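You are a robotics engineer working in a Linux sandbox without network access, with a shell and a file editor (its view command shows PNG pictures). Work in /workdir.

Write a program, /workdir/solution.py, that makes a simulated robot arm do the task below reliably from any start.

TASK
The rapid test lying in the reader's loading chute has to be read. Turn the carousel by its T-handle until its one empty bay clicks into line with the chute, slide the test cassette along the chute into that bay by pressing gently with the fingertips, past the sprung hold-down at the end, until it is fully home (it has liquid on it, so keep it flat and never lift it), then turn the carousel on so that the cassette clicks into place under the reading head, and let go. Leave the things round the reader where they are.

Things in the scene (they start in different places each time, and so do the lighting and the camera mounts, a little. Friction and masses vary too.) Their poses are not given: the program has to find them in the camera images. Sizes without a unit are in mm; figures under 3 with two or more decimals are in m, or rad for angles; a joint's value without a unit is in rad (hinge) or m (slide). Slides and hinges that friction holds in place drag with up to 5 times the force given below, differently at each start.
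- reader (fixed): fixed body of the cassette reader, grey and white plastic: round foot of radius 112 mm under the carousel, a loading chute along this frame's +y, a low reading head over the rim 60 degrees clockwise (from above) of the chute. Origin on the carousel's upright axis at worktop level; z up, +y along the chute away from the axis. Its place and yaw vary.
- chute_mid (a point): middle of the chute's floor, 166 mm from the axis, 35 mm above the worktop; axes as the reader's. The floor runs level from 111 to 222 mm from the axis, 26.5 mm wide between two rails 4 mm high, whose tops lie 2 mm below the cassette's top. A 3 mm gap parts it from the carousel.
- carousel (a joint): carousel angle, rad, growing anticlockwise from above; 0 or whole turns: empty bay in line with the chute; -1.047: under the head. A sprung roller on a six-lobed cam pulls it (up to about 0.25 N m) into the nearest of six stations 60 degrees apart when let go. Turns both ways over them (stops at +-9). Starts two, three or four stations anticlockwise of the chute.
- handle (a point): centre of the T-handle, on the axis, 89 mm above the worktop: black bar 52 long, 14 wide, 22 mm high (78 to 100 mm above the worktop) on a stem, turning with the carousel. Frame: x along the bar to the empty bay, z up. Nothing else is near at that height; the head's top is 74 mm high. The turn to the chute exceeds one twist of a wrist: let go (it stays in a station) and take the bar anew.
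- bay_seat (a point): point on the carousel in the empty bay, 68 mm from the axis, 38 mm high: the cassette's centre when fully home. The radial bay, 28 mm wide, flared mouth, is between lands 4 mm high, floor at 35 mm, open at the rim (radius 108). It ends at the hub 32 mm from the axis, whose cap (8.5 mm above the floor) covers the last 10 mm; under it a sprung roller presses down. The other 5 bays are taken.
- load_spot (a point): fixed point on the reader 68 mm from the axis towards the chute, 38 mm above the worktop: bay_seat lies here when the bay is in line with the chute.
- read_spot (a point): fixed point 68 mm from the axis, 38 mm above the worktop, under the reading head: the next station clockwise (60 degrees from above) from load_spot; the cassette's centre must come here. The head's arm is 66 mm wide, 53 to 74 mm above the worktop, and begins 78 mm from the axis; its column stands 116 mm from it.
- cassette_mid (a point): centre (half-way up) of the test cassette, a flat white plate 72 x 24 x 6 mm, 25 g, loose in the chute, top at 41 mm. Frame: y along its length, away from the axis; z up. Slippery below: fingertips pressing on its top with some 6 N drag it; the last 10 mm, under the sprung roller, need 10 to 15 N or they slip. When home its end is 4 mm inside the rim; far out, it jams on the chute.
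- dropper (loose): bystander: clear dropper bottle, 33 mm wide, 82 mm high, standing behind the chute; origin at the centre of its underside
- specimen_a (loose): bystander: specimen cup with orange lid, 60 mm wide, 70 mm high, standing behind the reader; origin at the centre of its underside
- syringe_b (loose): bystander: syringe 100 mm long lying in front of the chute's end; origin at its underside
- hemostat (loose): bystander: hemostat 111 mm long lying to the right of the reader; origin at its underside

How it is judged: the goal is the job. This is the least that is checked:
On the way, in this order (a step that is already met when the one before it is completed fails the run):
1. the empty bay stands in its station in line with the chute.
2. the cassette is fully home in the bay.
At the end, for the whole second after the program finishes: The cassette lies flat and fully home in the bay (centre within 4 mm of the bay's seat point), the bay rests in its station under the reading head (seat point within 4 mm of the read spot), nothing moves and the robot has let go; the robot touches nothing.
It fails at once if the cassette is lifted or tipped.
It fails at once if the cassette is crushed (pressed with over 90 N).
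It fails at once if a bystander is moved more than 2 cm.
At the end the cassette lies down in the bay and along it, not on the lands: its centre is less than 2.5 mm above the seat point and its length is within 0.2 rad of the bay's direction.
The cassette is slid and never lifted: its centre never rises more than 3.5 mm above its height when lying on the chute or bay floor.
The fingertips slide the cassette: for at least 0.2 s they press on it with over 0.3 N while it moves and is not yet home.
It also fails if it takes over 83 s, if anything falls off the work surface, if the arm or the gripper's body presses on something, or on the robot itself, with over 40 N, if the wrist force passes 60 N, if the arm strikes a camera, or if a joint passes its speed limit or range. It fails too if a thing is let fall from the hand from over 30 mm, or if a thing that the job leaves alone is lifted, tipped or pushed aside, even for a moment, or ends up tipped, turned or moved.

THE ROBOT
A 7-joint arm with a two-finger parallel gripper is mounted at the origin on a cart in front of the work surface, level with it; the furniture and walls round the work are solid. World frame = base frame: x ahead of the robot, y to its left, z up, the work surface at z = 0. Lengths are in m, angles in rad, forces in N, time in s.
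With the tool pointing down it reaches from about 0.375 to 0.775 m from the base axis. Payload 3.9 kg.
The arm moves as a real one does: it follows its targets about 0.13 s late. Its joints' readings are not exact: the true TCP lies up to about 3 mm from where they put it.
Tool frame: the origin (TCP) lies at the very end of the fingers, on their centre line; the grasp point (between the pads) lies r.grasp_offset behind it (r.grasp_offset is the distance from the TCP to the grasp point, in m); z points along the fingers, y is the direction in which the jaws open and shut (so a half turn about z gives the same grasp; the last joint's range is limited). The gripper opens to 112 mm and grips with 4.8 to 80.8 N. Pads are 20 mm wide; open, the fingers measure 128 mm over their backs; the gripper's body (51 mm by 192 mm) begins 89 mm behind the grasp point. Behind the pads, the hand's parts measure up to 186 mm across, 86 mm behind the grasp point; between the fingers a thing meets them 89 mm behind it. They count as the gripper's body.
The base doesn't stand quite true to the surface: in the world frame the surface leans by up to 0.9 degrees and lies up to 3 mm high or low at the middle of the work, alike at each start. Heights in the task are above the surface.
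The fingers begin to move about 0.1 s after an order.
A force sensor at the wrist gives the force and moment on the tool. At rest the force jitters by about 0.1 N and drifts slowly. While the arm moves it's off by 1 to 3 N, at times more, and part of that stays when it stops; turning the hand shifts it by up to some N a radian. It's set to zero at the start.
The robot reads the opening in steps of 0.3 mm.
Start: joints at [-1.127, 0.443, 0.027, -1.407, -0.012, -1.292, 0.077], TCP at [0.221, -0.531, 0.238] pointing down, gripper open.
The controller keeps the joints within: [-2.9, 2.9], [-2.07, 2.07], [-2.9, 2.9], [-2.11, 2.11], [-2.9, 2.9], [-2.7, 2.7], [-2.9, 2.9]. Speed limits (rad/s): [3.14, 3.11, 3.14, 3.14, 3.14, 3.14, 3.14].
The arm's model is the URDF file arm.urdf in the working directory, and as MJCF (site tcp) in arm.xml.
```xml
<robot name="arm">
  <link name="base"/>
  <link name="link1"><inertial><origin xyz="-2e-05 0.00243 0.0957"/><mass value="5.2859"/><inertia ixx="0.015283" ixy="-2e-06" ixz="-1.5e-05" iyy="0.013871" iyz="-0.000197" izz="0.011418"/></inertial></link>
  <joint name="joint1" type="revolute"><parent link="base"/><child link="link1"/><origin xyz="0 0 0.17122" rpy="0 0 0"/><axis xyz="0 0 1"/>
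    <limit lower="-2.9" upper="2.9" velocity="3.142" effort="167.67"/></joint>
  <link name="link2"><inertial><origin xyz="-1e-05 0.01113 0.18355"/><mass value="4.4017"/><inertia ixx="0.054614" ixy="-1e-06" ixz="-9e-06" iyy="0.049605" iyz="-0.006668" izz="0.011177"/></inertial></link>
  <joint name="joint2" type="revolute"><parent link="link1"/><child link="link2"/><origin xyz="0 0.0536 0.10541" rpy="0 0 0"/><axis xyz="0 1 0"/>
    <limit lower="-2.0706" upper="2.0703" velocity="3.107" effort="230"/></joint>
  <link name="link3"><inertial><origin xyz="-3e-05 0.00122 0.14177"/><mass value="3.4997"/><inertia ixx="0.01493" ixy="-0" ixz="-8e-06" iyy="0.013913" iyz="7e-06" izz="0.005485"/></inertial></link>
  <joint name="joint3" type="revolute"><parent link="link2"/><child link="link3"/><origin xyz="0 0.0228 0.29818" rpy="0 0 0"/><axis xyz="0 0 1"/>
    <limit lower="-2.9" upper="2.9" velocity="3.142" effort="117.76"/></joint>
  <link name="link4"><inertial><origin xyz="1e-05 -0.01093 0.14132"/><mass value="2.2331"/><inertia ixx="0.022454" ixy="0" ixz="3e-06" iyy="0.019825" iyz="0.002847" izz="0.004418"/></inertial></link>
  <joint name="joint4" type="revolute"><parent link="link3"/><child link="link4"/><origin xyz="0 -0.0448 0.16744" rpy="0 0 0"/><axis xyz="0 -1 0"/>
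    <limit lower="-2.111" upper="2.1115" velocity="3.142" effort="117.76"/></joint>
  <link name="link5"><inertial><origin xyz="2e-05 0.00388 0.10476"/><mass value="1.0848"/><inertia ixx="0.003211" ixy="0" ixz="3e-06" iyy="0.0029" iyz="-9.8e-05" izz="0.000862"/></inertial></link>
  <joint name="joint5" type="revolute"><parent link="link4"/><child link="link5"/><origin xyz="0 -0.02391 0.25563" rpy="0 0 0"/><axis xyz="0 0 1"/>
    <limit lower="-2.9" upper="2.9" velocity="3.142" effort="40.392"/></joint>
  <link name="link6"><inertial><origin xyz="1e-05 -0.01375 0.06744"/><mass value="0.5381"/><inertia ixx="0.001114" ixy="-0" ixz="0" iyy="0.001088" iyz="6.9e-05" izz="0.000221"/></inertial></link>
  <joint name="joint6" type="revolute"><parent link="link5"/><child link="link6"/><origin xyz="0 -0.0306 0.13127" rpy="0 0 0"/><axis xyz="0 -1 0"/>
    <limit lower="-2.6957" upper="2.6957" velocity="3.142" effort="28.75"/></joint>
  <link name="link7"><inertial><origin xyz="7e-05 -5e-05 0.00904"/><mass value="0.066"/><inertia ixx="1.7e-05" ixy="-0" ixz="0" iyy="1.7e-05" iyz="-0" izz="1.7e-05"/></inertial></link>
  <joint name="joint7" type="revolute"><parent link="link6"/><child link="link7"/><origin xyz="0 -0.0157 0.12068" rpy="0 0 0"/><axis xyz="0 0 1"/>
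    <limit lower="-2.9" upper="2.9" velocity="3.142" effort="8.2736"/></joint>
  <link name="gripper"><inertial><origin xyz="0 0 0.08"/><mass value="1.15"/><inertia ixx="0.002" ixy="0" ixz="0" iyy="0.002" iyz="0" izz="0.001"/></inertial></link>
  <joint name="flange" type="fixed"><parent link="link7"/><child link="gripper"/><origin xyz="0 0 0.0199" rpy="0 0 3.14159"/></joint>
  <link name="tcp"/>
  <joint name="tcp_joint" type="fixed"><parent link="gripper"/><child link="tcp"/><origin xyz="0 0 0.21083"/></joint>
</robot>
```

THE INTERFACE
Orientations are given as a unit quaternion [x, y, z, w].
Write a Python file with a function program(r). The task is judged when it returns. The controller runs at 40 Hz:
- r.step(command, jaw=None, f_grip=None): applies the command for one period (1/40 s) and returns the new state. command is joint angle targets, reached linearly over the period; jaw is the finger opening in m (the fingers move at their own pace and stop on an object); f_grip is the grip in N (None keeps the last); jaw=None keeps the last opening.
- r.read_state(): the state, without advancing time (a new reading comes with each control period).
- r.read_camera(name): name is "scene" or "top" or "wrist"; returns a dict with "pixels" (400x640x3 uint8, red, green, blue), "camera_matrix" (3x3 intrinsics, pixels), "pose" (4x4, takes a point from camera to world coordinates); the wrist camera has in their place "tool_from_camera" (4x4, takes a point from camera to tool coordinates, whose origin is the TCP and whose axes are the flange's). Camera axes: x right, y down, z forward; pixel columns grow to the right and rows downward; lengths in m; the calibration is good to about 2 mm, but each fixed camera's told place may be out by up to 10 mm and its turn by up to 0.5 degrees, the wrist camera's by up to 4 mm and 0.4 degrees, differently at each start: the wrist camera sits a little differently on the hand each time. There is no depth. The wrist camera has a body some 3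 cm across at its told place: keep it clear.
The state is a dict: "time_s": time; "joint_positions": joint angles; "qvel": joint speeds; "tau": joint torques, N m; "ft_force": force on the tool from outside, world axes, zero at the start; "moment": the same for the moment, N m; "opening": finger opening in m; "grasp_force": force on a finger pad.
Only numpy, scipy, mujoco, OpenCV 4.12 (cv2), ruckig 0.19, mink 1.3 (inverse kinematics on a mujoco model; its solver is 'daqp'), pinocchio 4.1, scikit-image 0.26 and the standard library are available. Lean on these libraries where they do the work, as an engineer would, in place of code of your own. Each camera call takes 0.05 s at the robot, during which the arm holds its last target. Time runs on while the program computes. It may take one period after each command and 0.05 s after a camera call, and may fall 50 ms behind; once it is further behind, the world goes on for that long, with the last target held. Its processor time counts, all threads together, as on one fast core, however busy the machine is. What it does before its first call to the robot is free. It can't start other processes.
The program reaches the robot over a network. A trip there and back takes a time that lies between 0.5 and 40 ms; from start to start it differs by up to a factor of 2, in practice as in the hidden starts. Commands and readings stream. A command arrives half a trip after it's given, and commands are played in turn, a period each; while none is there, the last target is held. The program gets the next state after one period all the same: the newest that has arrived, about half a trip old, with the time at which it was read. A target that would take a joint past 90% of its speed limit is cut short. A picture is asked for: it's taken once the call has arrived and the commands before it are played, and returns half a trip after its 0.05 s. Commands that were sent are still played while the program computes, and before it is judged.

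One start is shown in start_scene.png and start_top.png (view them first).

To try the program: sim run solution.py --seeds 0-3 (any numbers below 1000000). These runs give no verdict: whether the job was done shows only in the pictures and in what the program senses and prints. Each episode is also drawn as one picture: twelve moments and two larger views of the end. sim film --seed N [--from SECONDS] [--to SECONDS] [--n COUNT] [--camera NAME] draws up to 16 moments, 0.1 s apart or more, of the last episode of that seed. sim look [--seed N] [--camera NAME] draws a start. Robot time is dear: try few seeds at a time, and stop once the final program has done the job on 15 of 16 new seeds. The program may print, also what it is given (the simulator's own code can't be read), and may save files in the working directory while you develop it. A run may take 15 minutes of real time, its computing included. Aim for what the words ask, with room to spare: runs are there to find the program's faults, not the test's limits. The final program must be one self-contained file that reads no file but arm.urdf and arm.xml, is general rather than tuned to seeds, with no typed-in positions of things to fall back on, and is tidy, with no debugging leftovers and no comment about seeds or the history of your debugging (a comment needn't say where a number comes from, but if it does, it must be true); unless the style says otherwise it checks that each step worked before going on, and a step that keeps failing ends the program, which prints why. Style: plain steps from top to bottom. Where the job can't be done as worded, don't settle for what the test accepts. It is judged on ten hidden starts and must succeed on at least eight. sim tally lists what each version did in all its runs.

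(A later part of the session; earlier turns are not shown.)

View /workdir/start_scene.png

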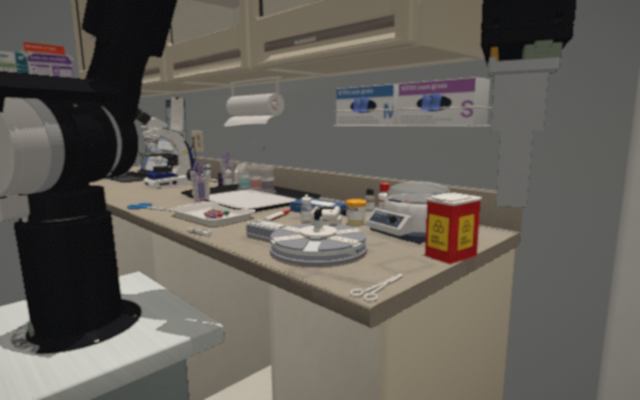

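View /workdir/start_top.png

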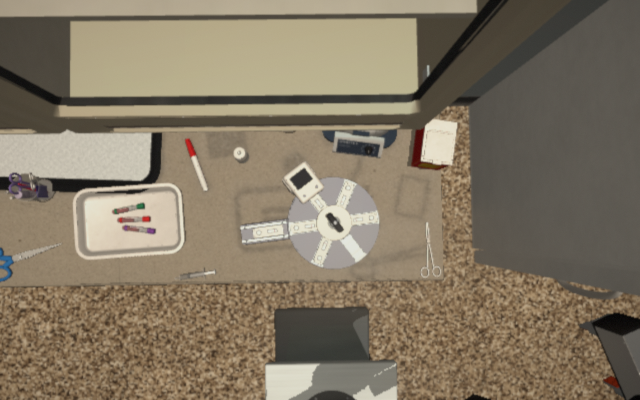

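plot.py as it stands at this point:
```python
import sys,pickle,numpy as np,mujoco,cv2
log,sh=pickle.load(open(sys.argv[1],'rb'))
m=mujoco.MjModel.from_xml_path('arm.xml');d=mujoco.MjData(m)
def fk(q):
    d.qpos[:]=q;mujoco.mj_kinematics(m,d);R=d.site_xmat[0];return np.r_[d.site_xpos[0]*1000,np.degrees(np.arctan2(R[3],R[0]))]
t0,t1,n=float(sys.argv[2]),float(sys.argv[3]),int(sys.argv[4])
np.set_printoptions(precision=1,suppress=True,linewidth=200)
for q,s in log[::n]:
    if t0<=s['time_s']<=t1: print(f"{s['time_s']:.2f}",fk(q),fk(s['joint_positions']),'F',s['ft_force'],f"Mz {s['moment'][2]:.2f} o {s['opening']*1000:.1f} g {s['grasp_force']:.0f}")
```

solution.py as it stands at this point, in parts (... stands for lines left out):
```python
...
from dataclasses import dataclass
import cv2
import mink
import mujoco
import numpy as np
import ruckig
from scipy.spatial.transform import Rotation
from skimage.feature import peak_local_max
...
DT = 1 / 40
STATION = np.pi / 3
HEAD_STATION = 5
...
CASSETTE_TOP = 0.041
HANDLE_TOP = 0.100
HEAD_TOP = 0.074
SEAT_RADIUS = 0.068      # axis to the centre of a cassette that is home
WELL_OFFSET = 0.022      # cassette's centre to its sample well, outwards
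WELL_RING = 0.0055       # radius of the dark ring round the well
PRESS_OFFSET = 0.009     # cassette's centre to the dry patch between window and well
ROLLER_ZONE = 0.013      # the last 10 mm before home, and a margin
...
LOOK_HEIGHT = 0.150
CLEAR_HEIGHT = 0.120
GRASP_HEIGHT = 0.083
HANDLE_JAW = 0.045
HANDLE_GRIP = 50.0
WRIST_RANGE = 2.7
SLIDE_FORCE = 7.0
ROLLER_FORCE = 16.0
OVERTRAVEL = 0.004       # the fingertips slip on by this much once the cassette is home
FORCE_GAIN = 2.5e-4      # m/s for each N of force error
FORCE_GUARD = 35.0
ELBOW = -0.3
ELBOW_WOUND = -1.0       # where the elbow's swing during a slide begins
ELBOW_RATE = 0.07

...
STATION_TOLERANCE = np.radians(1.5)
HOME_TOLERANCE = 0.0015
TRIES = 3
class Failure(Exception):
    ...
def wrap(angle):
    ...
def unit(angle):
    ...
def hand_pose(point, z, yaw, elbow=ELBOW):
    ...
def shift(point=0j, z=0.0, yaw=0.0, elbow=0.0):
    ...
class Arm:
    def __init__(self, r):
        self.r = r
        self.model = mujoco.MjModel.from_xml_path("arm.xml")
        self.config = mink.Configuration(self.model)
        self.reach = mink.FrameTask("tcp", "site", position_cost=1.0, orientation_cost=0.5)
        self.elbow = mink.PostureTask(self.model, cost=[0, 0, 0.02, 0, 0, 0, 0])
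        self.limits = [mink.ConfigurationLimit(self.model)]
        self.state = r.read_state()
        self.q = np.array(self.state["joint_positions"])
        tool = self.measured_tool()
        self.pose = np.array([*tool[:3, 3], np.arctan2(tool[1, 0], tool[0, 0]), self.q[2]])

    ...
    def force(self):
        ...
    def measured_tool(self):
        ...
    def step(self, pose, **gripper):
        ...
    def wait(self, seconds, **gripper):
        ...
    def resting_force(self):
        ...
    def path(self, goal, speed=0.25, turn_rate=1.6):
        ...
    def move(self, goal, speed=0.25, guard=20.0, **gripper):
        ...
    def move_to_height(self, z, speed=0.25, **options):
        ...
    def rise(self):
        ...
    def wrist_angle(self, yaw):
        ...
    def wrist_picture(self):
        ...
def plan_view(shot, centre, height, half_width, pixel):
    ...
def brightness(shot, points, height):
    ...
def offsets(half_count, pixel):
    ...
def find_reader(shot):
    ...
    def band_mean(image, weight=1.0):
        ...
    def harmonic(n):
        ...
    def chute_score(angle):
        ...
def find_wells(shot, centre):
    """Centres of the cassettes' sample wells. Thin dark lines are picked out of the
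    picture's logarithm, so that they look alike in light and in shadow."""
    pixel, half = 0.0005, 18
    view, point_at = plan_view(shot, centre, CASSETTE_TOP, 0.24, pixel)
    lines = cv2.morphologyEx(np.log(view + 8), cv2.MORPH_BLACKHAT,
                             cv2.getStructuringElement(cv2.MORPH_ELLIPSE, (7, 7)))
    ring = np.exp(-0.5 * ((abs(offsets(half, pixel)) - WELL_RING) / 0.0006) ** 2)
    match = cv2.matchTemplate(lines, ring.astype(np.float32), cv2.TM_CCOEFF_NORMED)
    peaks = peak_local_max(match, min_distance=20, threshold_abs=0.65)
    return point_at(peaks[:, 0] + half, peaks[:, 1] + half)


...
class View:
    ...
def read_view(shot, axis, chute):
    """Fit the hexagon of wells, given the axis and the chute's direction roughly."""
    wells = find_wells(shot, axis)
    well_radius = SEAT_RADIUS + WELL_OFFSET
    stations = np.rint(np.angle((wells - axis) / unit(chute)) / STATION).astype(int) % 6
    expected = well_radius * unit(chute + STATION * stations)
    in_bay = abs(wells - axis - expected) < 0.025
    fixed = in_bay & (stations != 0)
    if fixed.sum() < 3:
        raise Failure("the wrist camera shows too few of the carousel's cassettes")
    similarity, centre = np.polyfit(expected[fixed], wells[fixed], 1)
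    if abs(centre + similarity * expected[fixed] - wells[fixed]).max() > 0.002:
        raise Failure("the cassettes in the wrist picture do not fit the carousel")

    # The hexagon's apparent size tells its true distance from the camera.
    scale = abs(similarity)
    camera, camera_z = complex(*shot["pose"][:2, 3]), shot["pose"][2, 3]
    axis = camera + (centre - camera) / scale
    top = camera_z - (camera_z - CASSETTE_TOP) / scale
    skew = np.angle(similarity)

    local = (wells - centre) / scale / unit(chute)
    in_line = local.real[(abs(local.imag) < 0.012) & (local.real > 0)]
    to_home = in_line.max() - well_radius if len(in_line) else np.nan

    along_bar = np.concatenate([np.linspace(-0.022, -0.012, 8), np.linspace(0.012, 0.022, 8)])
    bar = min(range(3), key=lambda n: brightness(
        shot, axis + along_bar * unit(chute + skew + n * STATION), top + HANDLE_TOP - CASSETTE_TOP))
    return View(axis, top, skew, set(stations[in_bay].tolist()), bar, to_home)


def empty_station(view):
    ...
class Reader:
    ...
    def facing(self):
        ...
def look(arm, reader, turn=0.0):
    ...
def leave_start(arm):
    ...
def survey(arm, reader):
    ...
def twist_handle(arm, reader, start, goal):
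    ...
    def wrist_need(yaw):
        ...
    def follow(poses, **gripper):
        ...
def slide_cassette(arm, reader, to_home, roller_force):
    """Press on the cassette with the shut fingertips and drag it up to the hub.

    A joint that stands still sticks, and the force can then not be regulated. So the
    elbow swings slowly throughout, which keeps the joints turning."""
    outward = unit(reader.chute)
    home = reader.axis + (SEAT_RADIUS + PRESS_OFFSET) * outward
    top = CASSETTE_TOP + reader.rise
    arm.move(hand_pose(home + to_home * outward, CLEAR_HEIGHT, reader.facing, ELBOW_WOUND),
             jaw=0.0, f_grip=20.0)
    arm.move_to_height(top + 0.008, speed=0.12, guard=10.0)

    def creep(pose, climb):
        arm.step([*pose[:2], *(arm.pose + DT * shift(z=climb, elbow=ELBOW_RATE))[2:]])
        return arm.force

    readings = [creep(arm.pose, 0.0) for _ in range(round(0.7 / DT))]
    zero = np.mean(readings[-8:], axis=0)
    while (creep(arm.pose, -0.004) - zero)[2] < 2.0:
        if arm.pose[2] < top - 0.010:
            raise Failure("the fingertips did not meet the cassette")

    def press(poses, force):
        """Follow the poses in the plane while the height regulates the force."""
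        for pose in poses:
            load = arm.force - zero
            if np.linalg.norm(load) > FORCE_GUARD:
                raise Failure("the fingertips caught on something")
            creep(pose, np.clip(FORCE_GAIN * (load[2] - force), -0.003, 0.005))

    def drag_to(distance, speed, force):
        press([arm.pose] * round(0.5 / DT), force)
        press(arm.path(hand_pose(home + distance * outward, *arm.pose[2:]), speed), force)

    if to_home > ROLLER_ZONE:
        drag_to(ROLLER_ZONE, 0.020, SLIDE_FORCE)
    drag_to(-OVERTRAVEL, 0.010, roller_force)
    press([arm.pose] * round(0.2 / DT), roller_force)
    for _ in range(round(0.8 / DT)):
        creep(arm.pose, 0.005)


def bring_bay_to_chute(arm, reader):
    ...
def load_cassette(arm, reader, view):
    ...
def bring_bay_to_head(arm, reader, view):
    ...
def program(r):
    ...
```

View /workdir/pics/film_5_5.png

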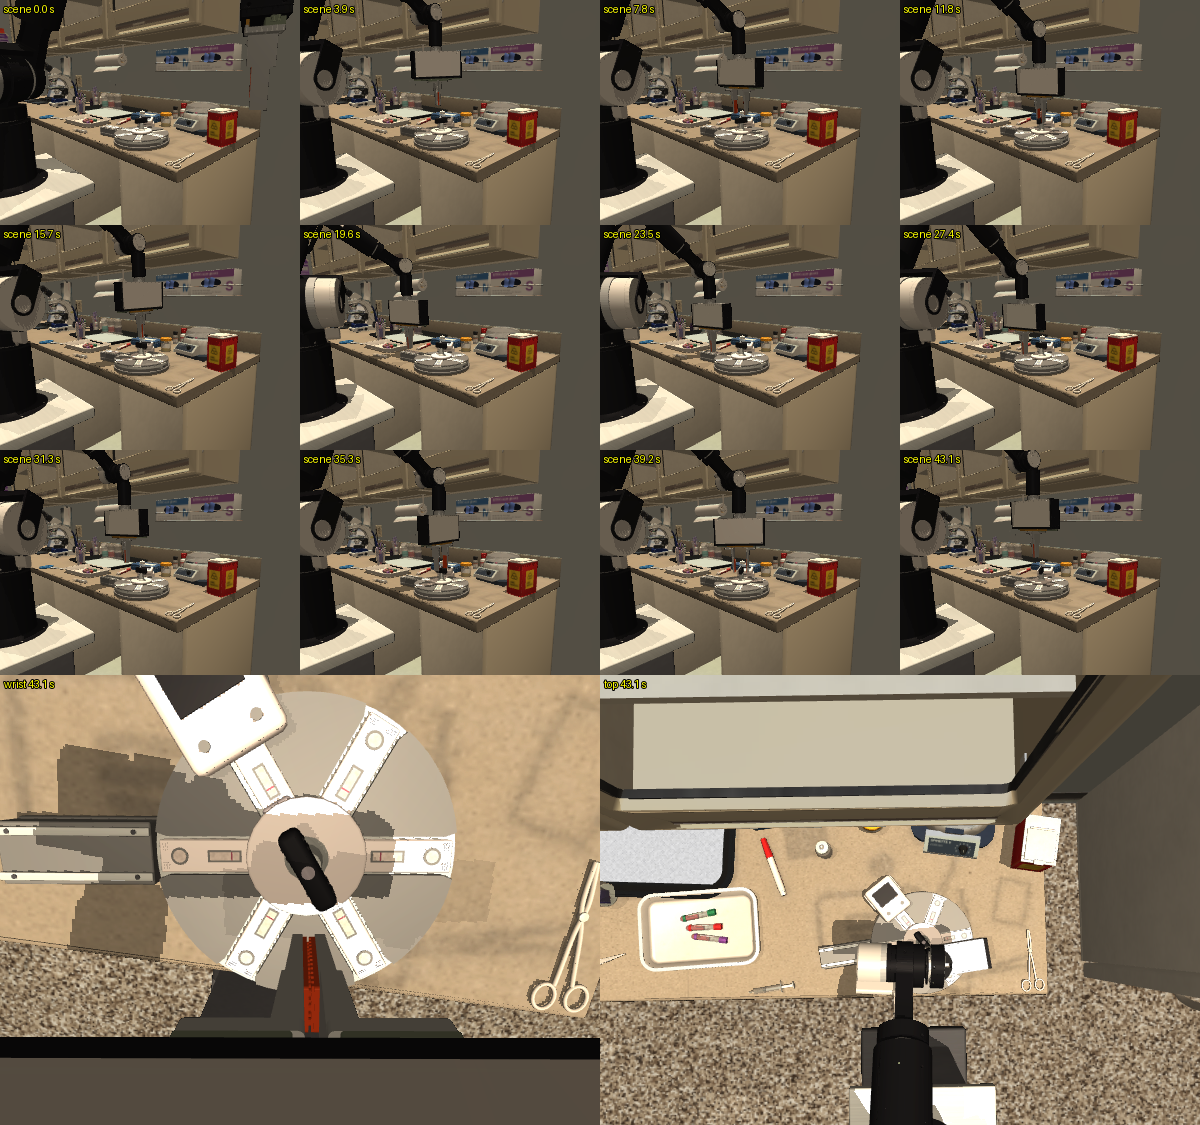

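```bash
cd /workdir; python3 - <<'E'
s=open('solution.py').read()
def rep(a,b):
    global s
    assert s.count(a)==1,(a,s.count(a)); s=s.replace(a,b)
rep("OVERTRAVEL = 0.004       # the fingertips slip on by this much once the cassette is home","OVERTRAVEL = 0.006       # past home: the arm gives a little and the fingertips slip")
rep("mink.ConfigurationLimit(self.model)","mink.ConfigurationLimit(self.model, min_distance_from_limits=0.02)")
rep("""    fixed = in_bay & (stations != 0)
    if fixed.sum() < 3:
        raise Failure("the wrist camera shows too few of the carousel's cassettes")
""","""    taken = set(stations[in_bay].tolist())
    if len(taken - {HEAD_STATION}) < 4:
        raise Failure("the wrist camera shows too few of the carousel's cassettes")
    fixed = in_bay & (stations != 0)
""")
rep("skew, set(stations[in_bay].tolist()), bar","skew, taken, bar")
rep("""    arm.move(hand_pose(home + to_home * outward, CLEAR_HEIGHT, reader.facing, ELBOW_WOUND),
             jaw=0.0, f_grip=20.0)
""","""    # Get past the handle first, then come down along the chute, low under the cupboard.
    arm.move(hand_pose(home, CLEAR_HEIGHT, reader.facing), jaw=0.0, f_grip=20.0)
    arm.move(hand_pose(home + to_home * outward, top + 0.025, reader.facing, ELBOW_WOUND))
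""")
open('solution.py','w').write(s)
E
cat > chk.py <<'E'
import glob,pickle,solution as S,numpy as np
plm=S.peak_local_max
def spy(m,**k):
    p=plm(m,min_distance=20,threshold_abs=0.3);v=m[p[:,0],p[:,1]];rec.append((v[v>=.65].min(),v[v<.65].max()));return plm(m,**k)
S.peak_local_max=spy
for f in glob.glob('d/run*.pkl'):
    log,sh=pickle.load(open(f,'rb'));rec=[]
    for s in sh:S.read_view(*s)
    q=np.array([s['joint_positions'] for _,s in log]);rec=np.array(rec)
    print(f,'true min %.2f false max %.2f'%(rec[:,0].min(),rec[:,1].max()),abs(q).max(0).round(2))
E
python3 chk.py; cat solution.py wrap.py > dev.py; sim run dev.py --seeds 2-3; sim run dev.py --seeds 6; python3 chk.py
```

```text
d/run_462_-5.pkl true min 0.92 false max 0.48 [1.13 0.92 1.   2.   0.9  1.29 1.96]
d/run_479_-60.pkl true min 0.72 false max 0.53 [1.13 0.49 0.03 1.97 0.01 1.29 1.98]
d/run_504_-6.pkl true min 0.90 false max 0.45 [1.13 1.06 1.   1.95 0.93 1.29 2.33]
seed 2: ran (45.69 s)
  peaks (forces smoothed over 0.04 s; joint_speed as a share of its limit): {'wrist_N': 17.84, 'joint_speed': 0.52}
  printed:
    Reader(axis=np.complex128(0.5151995590322478-0.019607096014996495j), chute=np.float64(1.5787245644445864), rise=0.0)
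        (508.1-16.8j) 44.6 0.39 {0, 1, 2, 4} 0 0.0
        (506.4-21.1j) 45.7 0.38 {0, 1, 2, 4} 0 95.6
    Reader(axis=np.complex128(0.5084380223087577-0.019442253380381712j), chute=np.float64(1.585422324328792), rise=np.float64(0.004135491438884288))
        (506-20.7j) 44.6 0.03 {0, 1, 2, 4} 0 96.0
    empty bay at station 3, +0.0 degrees
        (506-20.6j) 45.0 0.13 {1, 2, 3, 4} 0 95.7
    empty bay at station 0, +0.1 degrees
        (506.3-21j) 45.1 -0.01 {0, 1, 2, 3, 4} 0 -0.2
    cassette slid from 95.7 to -0.2 mm from home
        (506-20.7j) 45.1 0.2 {0, 1, 2, 3, 4} 2 -0.4
    loaded bay at station 5, +0.2 degrees
    done: the cassette is under the reading head
    d/run_515_-19.pkl
seed 3: ran (44.75 s, 0.06 s of it while the program computed)
  peaks (forces smoothed over 0.04 s; joint_speed as a share of its limit): {'wrist_N': 18.24, 'joint_speed': 0.52}
  printed:
    Reader(axis=np.complex128(0.4999207763885749-0.059755036919745264j), chute=np.float64(1.6018049432154147), rise=0.0)
        (500.5-49.6j) 47.4 0.63 {0, 1, 2, 3} 1 -0.4
        (501.5-48.8j) 48.1 0.8 {0, 1, 2, 3} 1 102.9
    Reader(axis=np.complex128(0.5007903069625641-0.048880060911799535j), chute=np.float64(1.6142449882104615), rise=np.float64(0.006753652894325869))
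        (501.6-48.5j) 47.5 0.2 {0, 1, 2, 3} 1 103.1
    empty bay at station 4, +0.2 degrees
        (501.2-48.7j) 46.4 -0.05 {1, 2, 3, 4} 0 104.0
    empty bay at station 0, -0.1 degrees
        (501.3-49j) 46.8 -0.18 {0, 1, 2, 3, 4} 0 -0.1
    cassette slid from 104.0 to -0.1 mm from home
        (501.2-48.5j) 47.4 0.2 {0, 1, 2, 3, 4} 2 -0.6
    loaded bay at station 5, +0.2 degrees
    done: the cassette is under the reading head
    d/run_499_-59.pkl
seed 2 drawn, picture: /workdir/pics/film_7_2.png
seed 3 drawn, picture: /workdir/pics/film_7_3.png
2 run
seed 6: ran (44.84 s, 0.05 s of it while the program computed)
  peaks (forces smoothed over 0.04 s; joint_speed as a share of its limit): {'wrist_N': 17.86, 'joint_speed': 0.53}
  printed:
    Reader(axis=np.complex128(0.4840809299243334+0.001208222427201533j), chute=np.float64(1.367221147483371), rise=0.0)
        (483.6+6.4j) 48.8 0.48 {0, 1, 2, 3} 1 -0.3
        (485.1+4.8j) 49.7 0.77 {0, 1, 2, 3} 1 101.2
    Reader(axis=np.complex128(0.4848397437340332+0.0060164616453399385j), chute=np.float64(1.3781307365708073), rise=np.float64(0.008240634358331146))
        (484.6+5.4j) 48.6 0.24 {0, 1, 2, 3} 1 102.2
    empty bay at station 4, +0.2 degrees
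        (484.6+5.2j) 48.6 -0.04 {1, 2, 3, 4} 0 101.9
    empty bay at station 0, -0.0 degrees
        (484.7+5.1j) 49.0 0.07 {0, 1, 2, 3, 4} 0 -0.5
    cassette slid from 101.9 to -0.5 mm from home
        (484.6+5.2j) 48.8 0.17 {0, 1, 2, 3, 4} 2 -0.1
    loaded bay at station 5, +0.2 degrees
    done: the cassette is under the reading head
    d/run_484_1.pkl
seed 6 drawn, picture: /workdir/pics/film_8_6.png
1 run
d/run_462_-5.pkl true min 0.92 false max 0.48 [1.13 0.92 1.   2.   0.9  1.29 1.96]
d/run_484_1.pkl true min 0.92 false max 0.44 [1.13 1.02 1.   1.97 0.91 1.29 2.29]
d/run_479_-60.pkl true min 0.72 false max 0.53 [1.13 0.49 0.03 1.97 0.01 1.29 1.98]
d/run_499_-59.pkl true min 0.81 false max 0.47 [1.13 0.97 1.   1.93 0.9  1.29 1.94]
d/run_504_-6.pkl true min 0.90 false max 0.45 [1.13 1.06 1.   1.95 0.93 1.29 2.33]
d/run_515_-19.pkl true min 0.90 false max 0.48 [1.13 1.   1.   1.94 0.91 1.29 2.03]
```

```bash
cd /workdir; python3 plot.py d/run_484_1.pkl 17 34 12; sed -i 's/top + 0.008, speed=0.12/top + 0.010, speed=0.12/; s/threshold_abs=0.65/threshold_abs=0.62/' solution.py; sim run solution.py --seeds 100-107
```

```text
17.09 [455.4  11.8 150.  -11. ] [455.6  11.4 150.1 -11.1] F [-1.9 -0.1  0.2] Mz -0.05 o 0.6 g 0
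17.39 [467.6  31.  141.7 -11. ] [456.6  16.6 149.2 -11. ] F [-3.1  0.1 -0.1] Mz -0.05 o 0.6 g 0
17.69 [495.   74.4 123.1 -11. ] [485.   59.4 129.7 -11. ] F [-2.2  1.4 -1.8] Mz -0.05 o 0.6 g 0
17.99 [499.6  81.7 120.  -11. ] [498.8  81.4 119.5 -11. ] F [-2.   0.2  0. ] Mz -0.03 o 0.6 g 0
18.29 [501.5  91.4 115.5 -11. ] [500.5  88.1 118.3 -11. ] F [-1.9 -0.5  0.3] Mz -0.03 o 0.6 g 0
18.59 [506.7 118.3 103.2 -11. ] [506.5 108.2 108.6 -11.1] F [-0.8  0.1  0.4] Mz -0.05 o 0.6 g 0
18.89 [512.6 148.2  89.5 -11. ] [511.9 137.9  94.5 -11.1] F [-2.6 -0.3 -0.1] Mz -0.06 o 0.6 g 0
19.19 [517.6 173.8  77.8 -11. ] [517.4 166.3  81.  -11.1] F [-3.1  0.2  0.5] Mz -0.04 o 0.6 g 0
19.49 [519.1 181.6  74.2 -11. ] [519.9 181.   73.6 -11. ] F [-2.   0.3  0. ] Mz -0.04 o 0.6 g 0
19.79 [519.1 181.6  66.2 -11. ] [519.7 182.8  72.9 -10.9] F [-1.6 -0.6  0.2] Mz -0.03 o 0.6 g 0
20.09 [519.1 181.6  57.2 -11. ] [518.9 183.3  58.1 -10.9] F [-2.1 -0.2 -0.1] Mz -0.06 o 0.6 g 0
20.39 [519.1 181.6  57.2 -11. ] [518.7 181.7  55.3 -10.9] F [-2.4  0.2 -0. ] Mz -0.06 o 0.6 g 0
20.69 [519.1 181.6  57.2 -11. ] [519.1 181.7  57.  -11. ] F [-2.  -0.2  0.1] Mz -0.04 o 0.6 g 0
20.99 [519.1 181.6  56.3 -11. ] [519.1 181.6  56.8 -11. ] F [-2.2  0.   0.1] Mz -0.05 o 0.6 g 0
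21.29 [519.1 181.6  55.1 -11. ] [519.1 181.6  55.6 -11. ] F [-1.9  0.1 -0.1] Mz -0.04 o 0.6 g 0
21.59 [519.1 181.6  53.9 -11. ] [519.1 181.6  54.4 -11. ] F [-2.  -0.1  0.3] Mz -0.05 o 0.6 g 0
21.89 [519.1 181.6  52.7 -11. ] [519.1 181.6  53.2 -11. ] F [-2.  -0.1  0.3] Mz -0.06 o 0.6 g 0
22.19 [519.1 181.6  51.5 -11. ] [519.1 181.6  52.  -11. ] F [-2.2  0.1  0.4] Mz -0.05 o 0.6 g 0
22.49 [519.1 181.6  50.3 -11. ] [519.1 181.6  50.8 -11. ] F [-2.1  0.1  0.1] Mz -0.05 o 0.6 g 0
22.79 [519.1 181.6  49.1 -11. ] [519.1 181.6  49.6 -11. ] F [-2.1  0.1  0.1] Mz -0.04 o 0.6 g 0
23.09 [519.1 181.6  47.9 -11. ] [519.1 181.6  48.4 -11. ] F [-2.1 -0.2  0.1] Mz -0.03 o 0.6 g 0
23.39 [519.1 181.6  46.7 -11. ] [519.1 181.6  47.2 -11. ] F [-2.2 -0.1  0.3] Mz -0.03 o 0.6 g 0
23.69 [519.1 181.6  45.5 -11. ] [519.1 181.6  46.  -11. ] F [-2.4 -0.2  2.3] Mz -0.05 o 0.6 g 1
23.99 [519.1 181.6  45.4 -11. ] [519.1 181.6  46.  -11. ] F [-3.4  0.   6.3] Mz -0.04 o 0.6 g 3
24.29 [519.  180.9  45.3 -11. ] [519.1 181.6  46.  -11. ] F [-3.3  0.1  6.8] Mz -0.04 o 0.6 g 3
24.59 [517.8 175.   45.3 -11. ] [519.1 177.9  46.  -11. ] F [-1.3  1.2  5.9] Mz -0.04 o 0.6 g 3
24.89 [516.6 169.   45.2 -11. ] [518.  171.9  46.  -11. ] F [-1.3  1.4  6.1] Mz -0.05 o 0.6 g 3
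25.19 [515.5 163.   45.1 -11. ] [516.9 166.   45.9 -11. ] F [-1.2  1.8  7. ] Mz -0.05 o 0.6 g 3
25.49 [514.3 157.   45.1 -11. ] [515.8 160.   45.9 -11. ] F [-1.5  1.2  6.7] Mz -0.04 o 0.6 g 3
25.79 [513.1 151.   45.  -11. ] [514.6 154.   45.9 -11. ] F [-1.4  1.7  7.1] Mz -0.04 o 0.6 g 3
26.09 [512. 145.  45. -11.] [513.4 148.   45.9 -11. ] F [-1.8  1.2  6.8] Mz -0.03 o 0.6 g 3
26.39 [510.8 139.   45.  -11. ] [512.2 142.1  45.9 -11. ] F [-2.1  1.7  6.5] Mz -0.04 o 0.6 g 4
26.69 [509.6 133.   45.  -11. ] [511.  136.1  45.9 -11. ] F [-1.7  2.   7.5] Mz -0.05 o 0.6 g 4
26.99 [508.4 127.   45.  -11. ] [509.8 130.1  45.9 -11. ] F [-1.9  1.7  6.7] Mz -0.04 o 0.6 g 4
27.29 [507.3 121.   45.  -11. ] [508.6 124.1  45.8 -11. ] F [-2.   1.5  7.3] Mz -0.02 o 0.6 g 4
27.59 [506.1 115.   45.  -11. ] [507.4 118.1  45.8 -11. ] F [-2.   1.8  6.8] Mz -0.03 o 0.6 g 3
27.89 [504.9 109.   44.9 -11. ] [506.2 112.1  45.8 -11. ] F [-2.2  1.1  6.7] Mz -0.04 o 0.6 g 3
28.19 [503.8 103.   44.9 -11. ] [505.1 106.1  45.7 -11. ] F [-1.8  1.5  7. ] Mz -0.05 o 0.6 g 3
28.49 [502.6  97.   44.9 -11. ] [503.9 100.   45.7 -11. ] F [-1.8  1.8  6.7] Mz -0.03 o 0.6 g 3
28.79 [502.1  94.4  44.6 -11. ] [503.   95.   45.6 -11. ] F [-1.9  1.3  6.4] Mz -0.03 o 0.6 g 3
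29.09 [502.1  94.4  44.1 -11. ] [503.   94.9  45.6 -11. ] F [-3.1  1.5 12. ] Mz -0.03 o 0.6 g 6
29.39 [501.8  93.1  43.9 -11. ] [503.1  94.9  45.5 -11. ] F [-3.5  2.7 14.6] Mz -0.03 o 0.6 g 7
29.69 [501.2  90.1  43.8 -11. ] [502.8  92.9  45.5 -11. ] F [-3.3  3.8 14.1] Mz -0.04 o 0.6 g 7
29.99 [500.7  87.1  43.6 -11. ] [502.6  90.5  45.3 -11. ] F [-2.6  6.2 14.8] Mz -0.11 o 0.6 g 7
30.29 [500.1  84.1  43.5 -11. ] [502.   87.5  45.3 -11. ] F [-2.9  5.2 15.7] Mz -0.10 o 0.6 g 8
30.59 [499.5  81.1  43.4 -11. ] [501.6  84.8  45.3 -11. ] F [-3.   5.4 15.5] Mz -0.11 o 0.6 g 8
30.89 [498.9  78.1  43.4 -11. ] [501.   81.6  45.3 -11. ] F [-2.9  5.3 16.1] Mz -0.11 o 0.6 g 8
31.19 [498.4  75.7  43.3 -11. ] [500.9  78.8  45.3 -11. ] F [-1.7  5.5 14.8] Mz -0.06 o 0.6 g 7
31.49 [498.4  75.7  43.8 -11. ] [500.9  78.2  45.3 -11. ] F [-1.6  5.8 13.9] Mz -0.05 o 0.6 g 7
31.79 [498.4  75.7  45.3 -11. ] [500.   76.4  45.5 -11. ] F [-1.6  0.9  3.3] Mz -0.06 o 0.6 g 2
32.09 [498.4  75.7  46.8 -11. ] [499.1  75.6  45.9 -11.1] F [-1.8  0.2  0.3] Mz -0.05 o 0.6 g 0
32.39 [498.4  75.7  52.5 -11. ] [498.4  75.6  47.9 -11. ] F [-1.7 -0.2  0.1] Mz -0.04 o 0.6 g 0
32.69 [498.4  75.7  95.  -11. ] [496.   74.6  74.8 -11.1] F [-1.4  0.2 -1.2] Mz -0.03 o 0.6 g 0
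32.99 [498.4  75.7 119.8 -11. ] [497.8  74.5 115.5 -11.2] F [-2.1  0.7  0.8] Mz -0.03 o 0.6 g 0
33.29 [493.5  68.4 123.4 -11. ] [497.8  74.5 120.1 -11.1] F [-2.2  0.1 -0.1] Mz -0.03 o 0.6 g 0
33.59 [465.5  26.8 142.9 -11. ] [478.9  43.  135.7 -11. ] F [-3.4  0.1  0.6] Mz -0.03 o 0.6 g 0
33.89 [455.4  11.8 150.  -11. ] [457.7  12.5 150.4 -11.1] F [-1.7 -0.5  0.9] Mz -0.04 o 0.6 g 0
seed 100: ran (44.84 s)
  peaks (forces smoothed over 0.04 s; joint_speed as a share of its limit): {'wrist_N': 17.6, 'joint_speed': 0.52}
  printed:
    empty bay at station 2, +0.0 degrees
    empty bay at station 0, -0.1 degrees
    cassette slid from 104.3 to -0.1 mm from home
    loaded bay at station 5, +0.2 degrees
    done: the cassette is under the reading head
seed 101: ran (46.98 s, 0.28 s of it while the program computed)
  peaks (forces smoothed over 0.04 s; joint_speed as a share of its limit): {'wrist_N': 18.02, 'joint_speed': 0.51}
  printed:
    empty bay at station 3, -0.0 degrees
    empty bay at station 0, -0.1 degrees
    cassette slid from 103.5 to -0.0 mm from home
    loaded bay at station 5, -0.1 degrees
    done: the cassette is under the reading head
seed 102: ran (55.58 s, 0.05 s of it while the program computed)
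  peaks (forces smoothed over 0.04 s; joint_speed as a share of its limit): {'wrist_N': 20.06, 'joint_speed': 0.52}
  printed:
    empty bay at station 2, +0.1 degrees
    empty bay at station 0, +0.1 degrees
    cassette slid from 101.2 to 9.4 mm from home
    cassette slid from 9.4 to -0.1 mm from home
    loaded bay at station 5, +0.4 degrees
    done: the cassette is under the reading head
seed 103: ran (46.4 s, 0.13 s of it while the program computed)
  peaks (forces smoothed over 0.04 s; joint_speed as a share of its limit): {'wrist_N': 17.17, 'joint_speed': 0.52}
  printed:
    empty bay at station 3, -0.1 degrees
    empty bay at station 0, +0.3 degrees
    cassette slid from 87.8 to 0.1 mm from home
    loaded bay at station 5, +0.2 degrees
    done: the cassette is under the reading head
seed 104: ran (20.72 s, 0.07 s of it while the program computed)
  peaks (forces smoothed over 0.04 s; joint_speed as a share of its limit): {'wrist_N': 7.68, 'joint_speed': 0.52}
  printed:
    empty bay at station 3, +0.1 degrees
    empty bay at station 0, +0.3 degrees
    stopped: the cassette is not in sight
seed 105: ran (18.95 s, 0.13 s of it while the program computed)
  peaks (forces smoothed over 0.04 s; joint_speed as a share of its limit): {'wrist_N': 10.88, 'joint_speed': 0.52}
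  printed:
    empty bay at station 2, +0.1 degrees
    empty bay at station 0, +0.0 degrees
    stopped: the cassette is not in sight
seed 106: ran (46.27 s)
  peaks (forces smoothed over 0.04 s; joint_speed as a share of its limit): {'wrist_N': 17.17, 'joint_speed': 0.52}
  printed:
    empty bay at station 3, +0.1 degrees
    empty bay at station 0, +0.1 degrees
    cassette slid from 97.5 to 0.1 mm from home
    loaded bay at station 5, +0.2 degrees
    done: the cassette is under the reading head
seed 107: ran (44.4 s, 0.06 s of it while the program computed)
  peaks (forces smoothed over 0.04 s; joint_speed as a share of its limit): {'wrist_N': 18.11, 'joint_speed': 0.52}
  printed:
    empty bay at station 2, +0.1 degrees
    empty bay at station 0, -0.0 degrees
    cassette slid from 101.1 to -0.2 mm from home
    loaded bay at station 5, +0.1 degrees
    done: the cassette is under the reading head
seed 100 drawn, picture: /workdir/pics/film_16_100.png
seed 101 drawn, picture: /workdir/pics/film_16_101.png
seed 102 drawn, picture: /workdir/pics/film_16_102.png
seed 103 drawn, picture: /workdir/pics/film_16_103.png
seed 104 drawn, picture: /workdir/pics/film_16_104.png
seed 105 drawn, picture: /workdir/pics/film_16_105.png
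seed 106 drawn, picture: /workdir/pics/film_16_106.png
seed 107 drawn, picture: /workdir/pics/film_16_107.png
8 run
```

View /workdir/pics/film_16_104.png

View /workdir/pics/film_16_105.png

```bash
cd /workdir; cat solution.py wrap.py > dev.py; sim run dev.py --seeds 102,104,105
```

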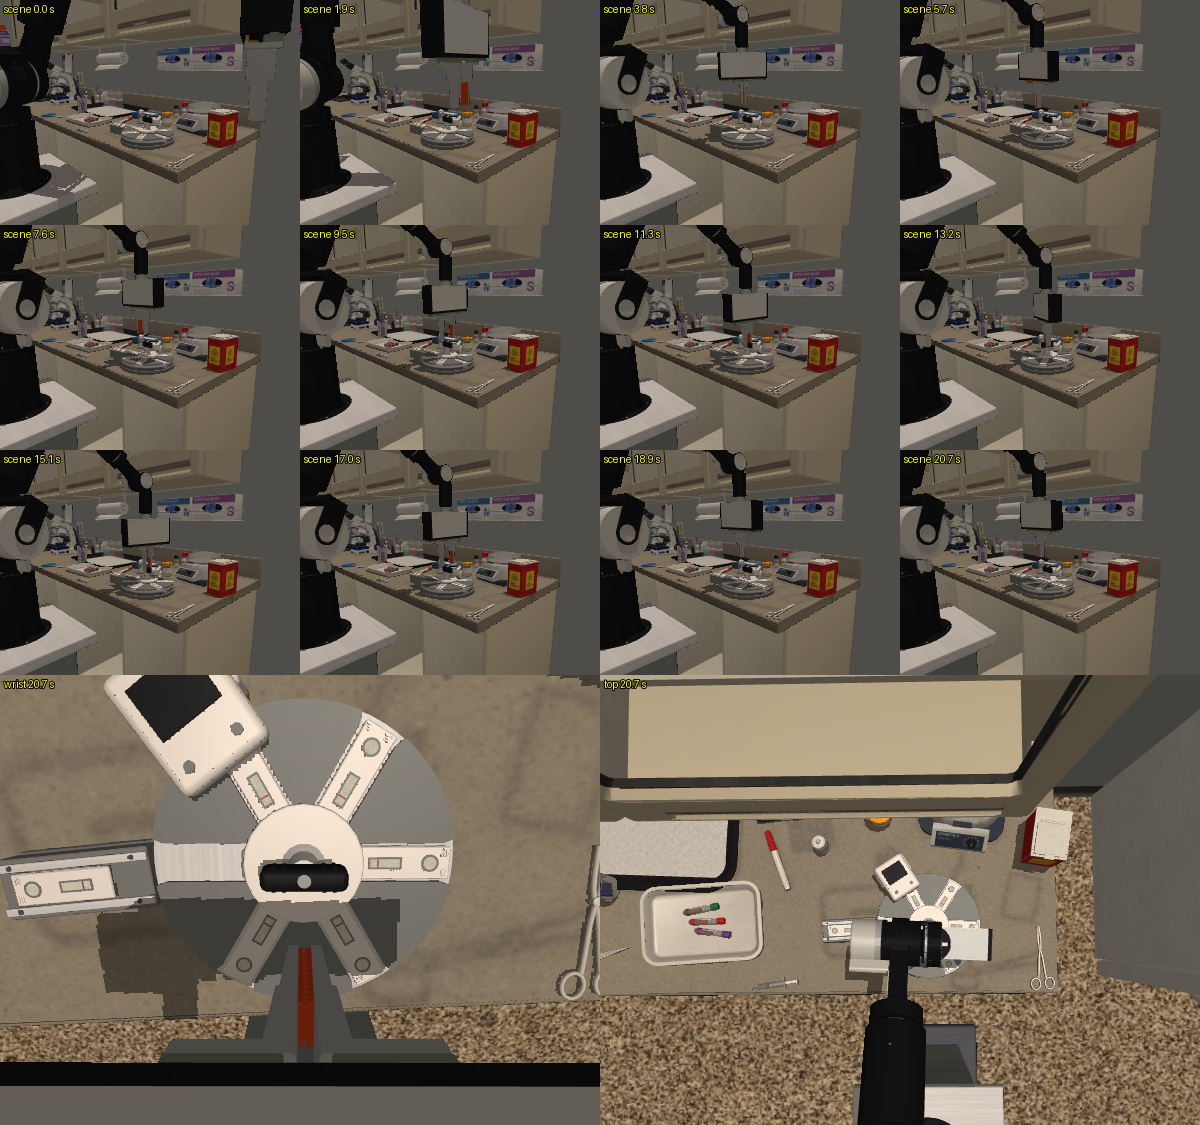

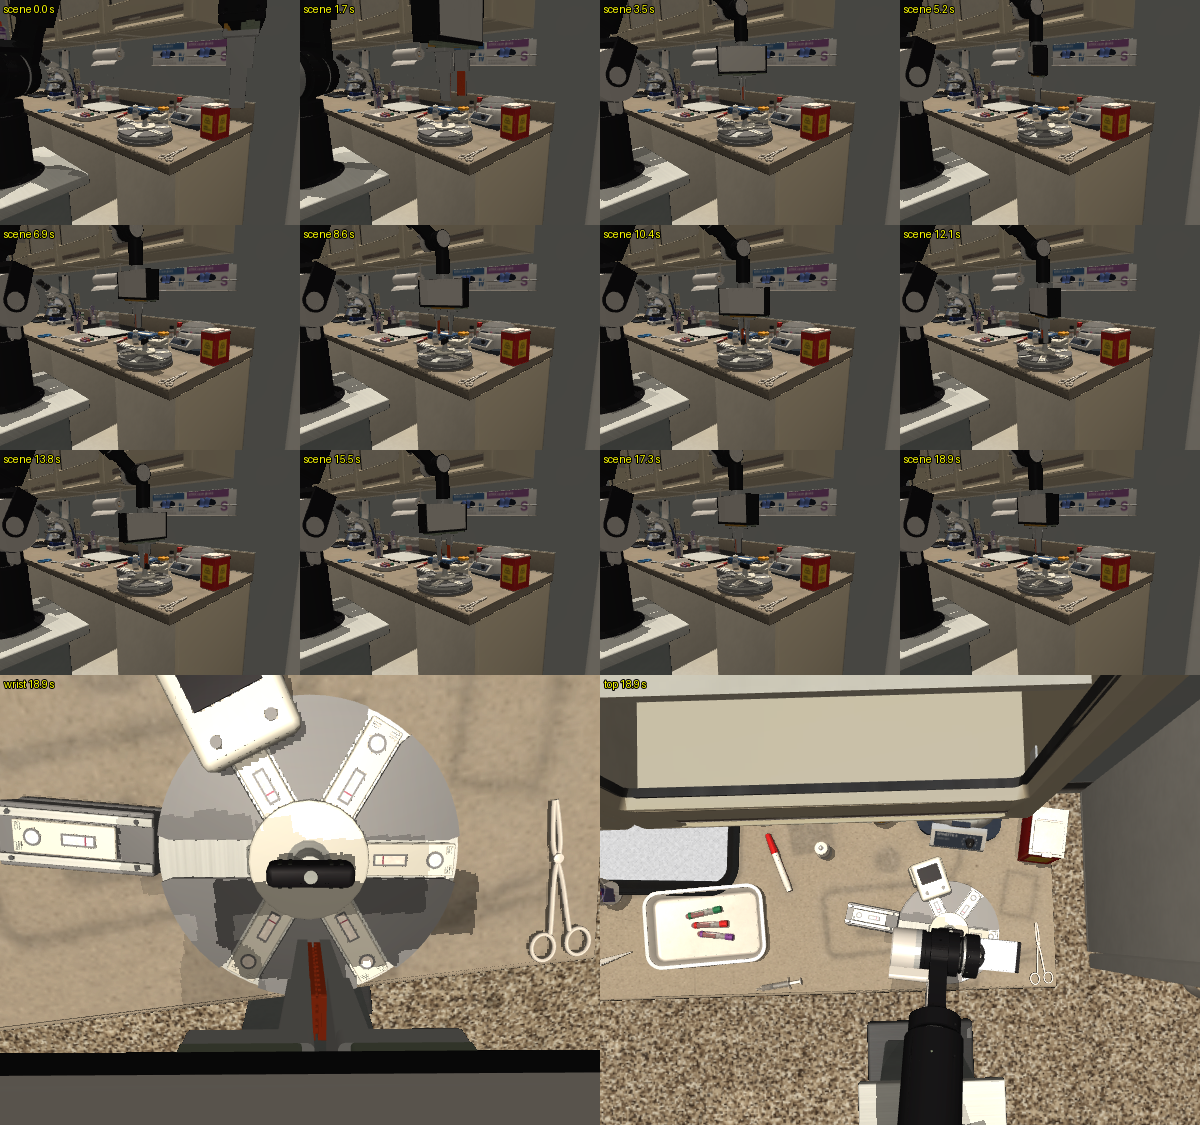

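```text
seed 102: ran (44.38 s)
  peaks (forces smoothed over 0.04 s; joint_speed as a share of its limit): {'wrist_N': 17.74, 'joint_speed': 0.52}
  printed:
    Reader(axis=np.complex128(0.5112891514689856+0.049154211295941j), chute=np.float64(1.574945510756537), rise=0.0)
        (499.1+43.6j) 42.5 0.54 {0, 1, 3, 4} 2 -0.1
        (503.1+45.2j) 42.5 0.66 {0, 1, 3, 4} 2 101.1
    Reader(axis=np.complex128(0.5006828929833003+0.04552617675525565j), chute=np.float64(1.5854395827985823), rise=np.float64(0.001471026994160081))
        (503+45.5j) 42.5 0.06 {0, 1, 3, 4} 2 101.1
    empty bay at station 2, +0.1 degrees
        (503+45.4j) 42.5 0.13 {1, 2, 3, 4} 0 101.2
    empty bay at station 0, +0.1 degrees
        (503+45.7j) 42.5 0.23 {0, 1, 2, 3, 4} 0 -0.1
    cassette slid from 101.2 to -0.1 mm from home
        (502.9+45.4j) 42.1 0.36 {0, 1, 2, 3, 4} 2 -0.2
    loaded bay at station 5, +0.4 degrees
    done: the cassette is under the reading head
    d/run_511_49.pkl
seed 104: ran (20.66 s)
  peaks (forces smoothed over 0.04 s; joint_speed as a share of its limit): {'wrist_N': 7.62, 'joint_speed': 0.52}
  printed:
    Reader(axis=np.complex128(0.48152945809628583-0.0022962827016659304j), chute=np.float64(1.5305993265567048), rise=0.0)
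        (492.2-1.8j) 45.9 0.02 {0, 1, 2, 4} 0 -0.3
        (490.8-2.5j) 46.1 0.13 {0, 1, 2, 4} 0 0.2
    Reader(axis=np.complex128(0.4917532306619135-0.0025452461687579283j), chute=np.float64(1.5319294231083629), rise=np.float64(0.00499007425812515))
        (490.7-2.3j) 46.1 0.05 {0, 1, 2, 4} 0 0.2
    empty bay at station 3, +0.1 degrees
        (490.5-2j) 46.2 0.25 {1, 2, 3, 4} 0 nan
    empty bay at station 0, +0.3 degrees
    stopped: the cassette is not in sight
    d/run_481_-2.pkl
seed 105: ran (18.84 s)
  peaks (forces smoothed over 0.04 s; joint_speed as a share of its limit): {'wrist_N': 10.87, 'joint_speed': 0.52}
  printed:
    Reader(axis=np.complex128(0.4821910015420511-0.0304277222106078j), chute=np.float64(1.4217903620658143), rise=0.0)
        (469.6-42.7j) 45.7 1.77 {0, 1, 3, 4} 2 -0.1
        (474.7-47.3j) 46.6 1.98 {0, 1, 3, 4} 2 103.7
    Reader(axis=np.complex128(0.4735144622185001-0.043540989230342095j), chute=np.float64(1.4545231494678288), rise=np.float64(0.0051623519730257875))
        (474.4-47.1j) 46.0 0.1 {0, 1, 3, 4} 2 -0.3
    empty bay at station 2, +0.1 degrees
        (474.5-47.2j) 46.1 0.01 {1, 2, 3, 4} 0 nan
    empty bay at station 0, +0.0 degrees
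    stopped: the cassette is not in sight
    d/run_482_-30.pkl
seed 102 drawn, picture: /workdir/pics/film_19_102.png
seed 104 drawn, picture: /workdir/pics/film_19_104.png
seed 105 drawn, picture: /workdir/pics/film_19_105.png
3 run
```

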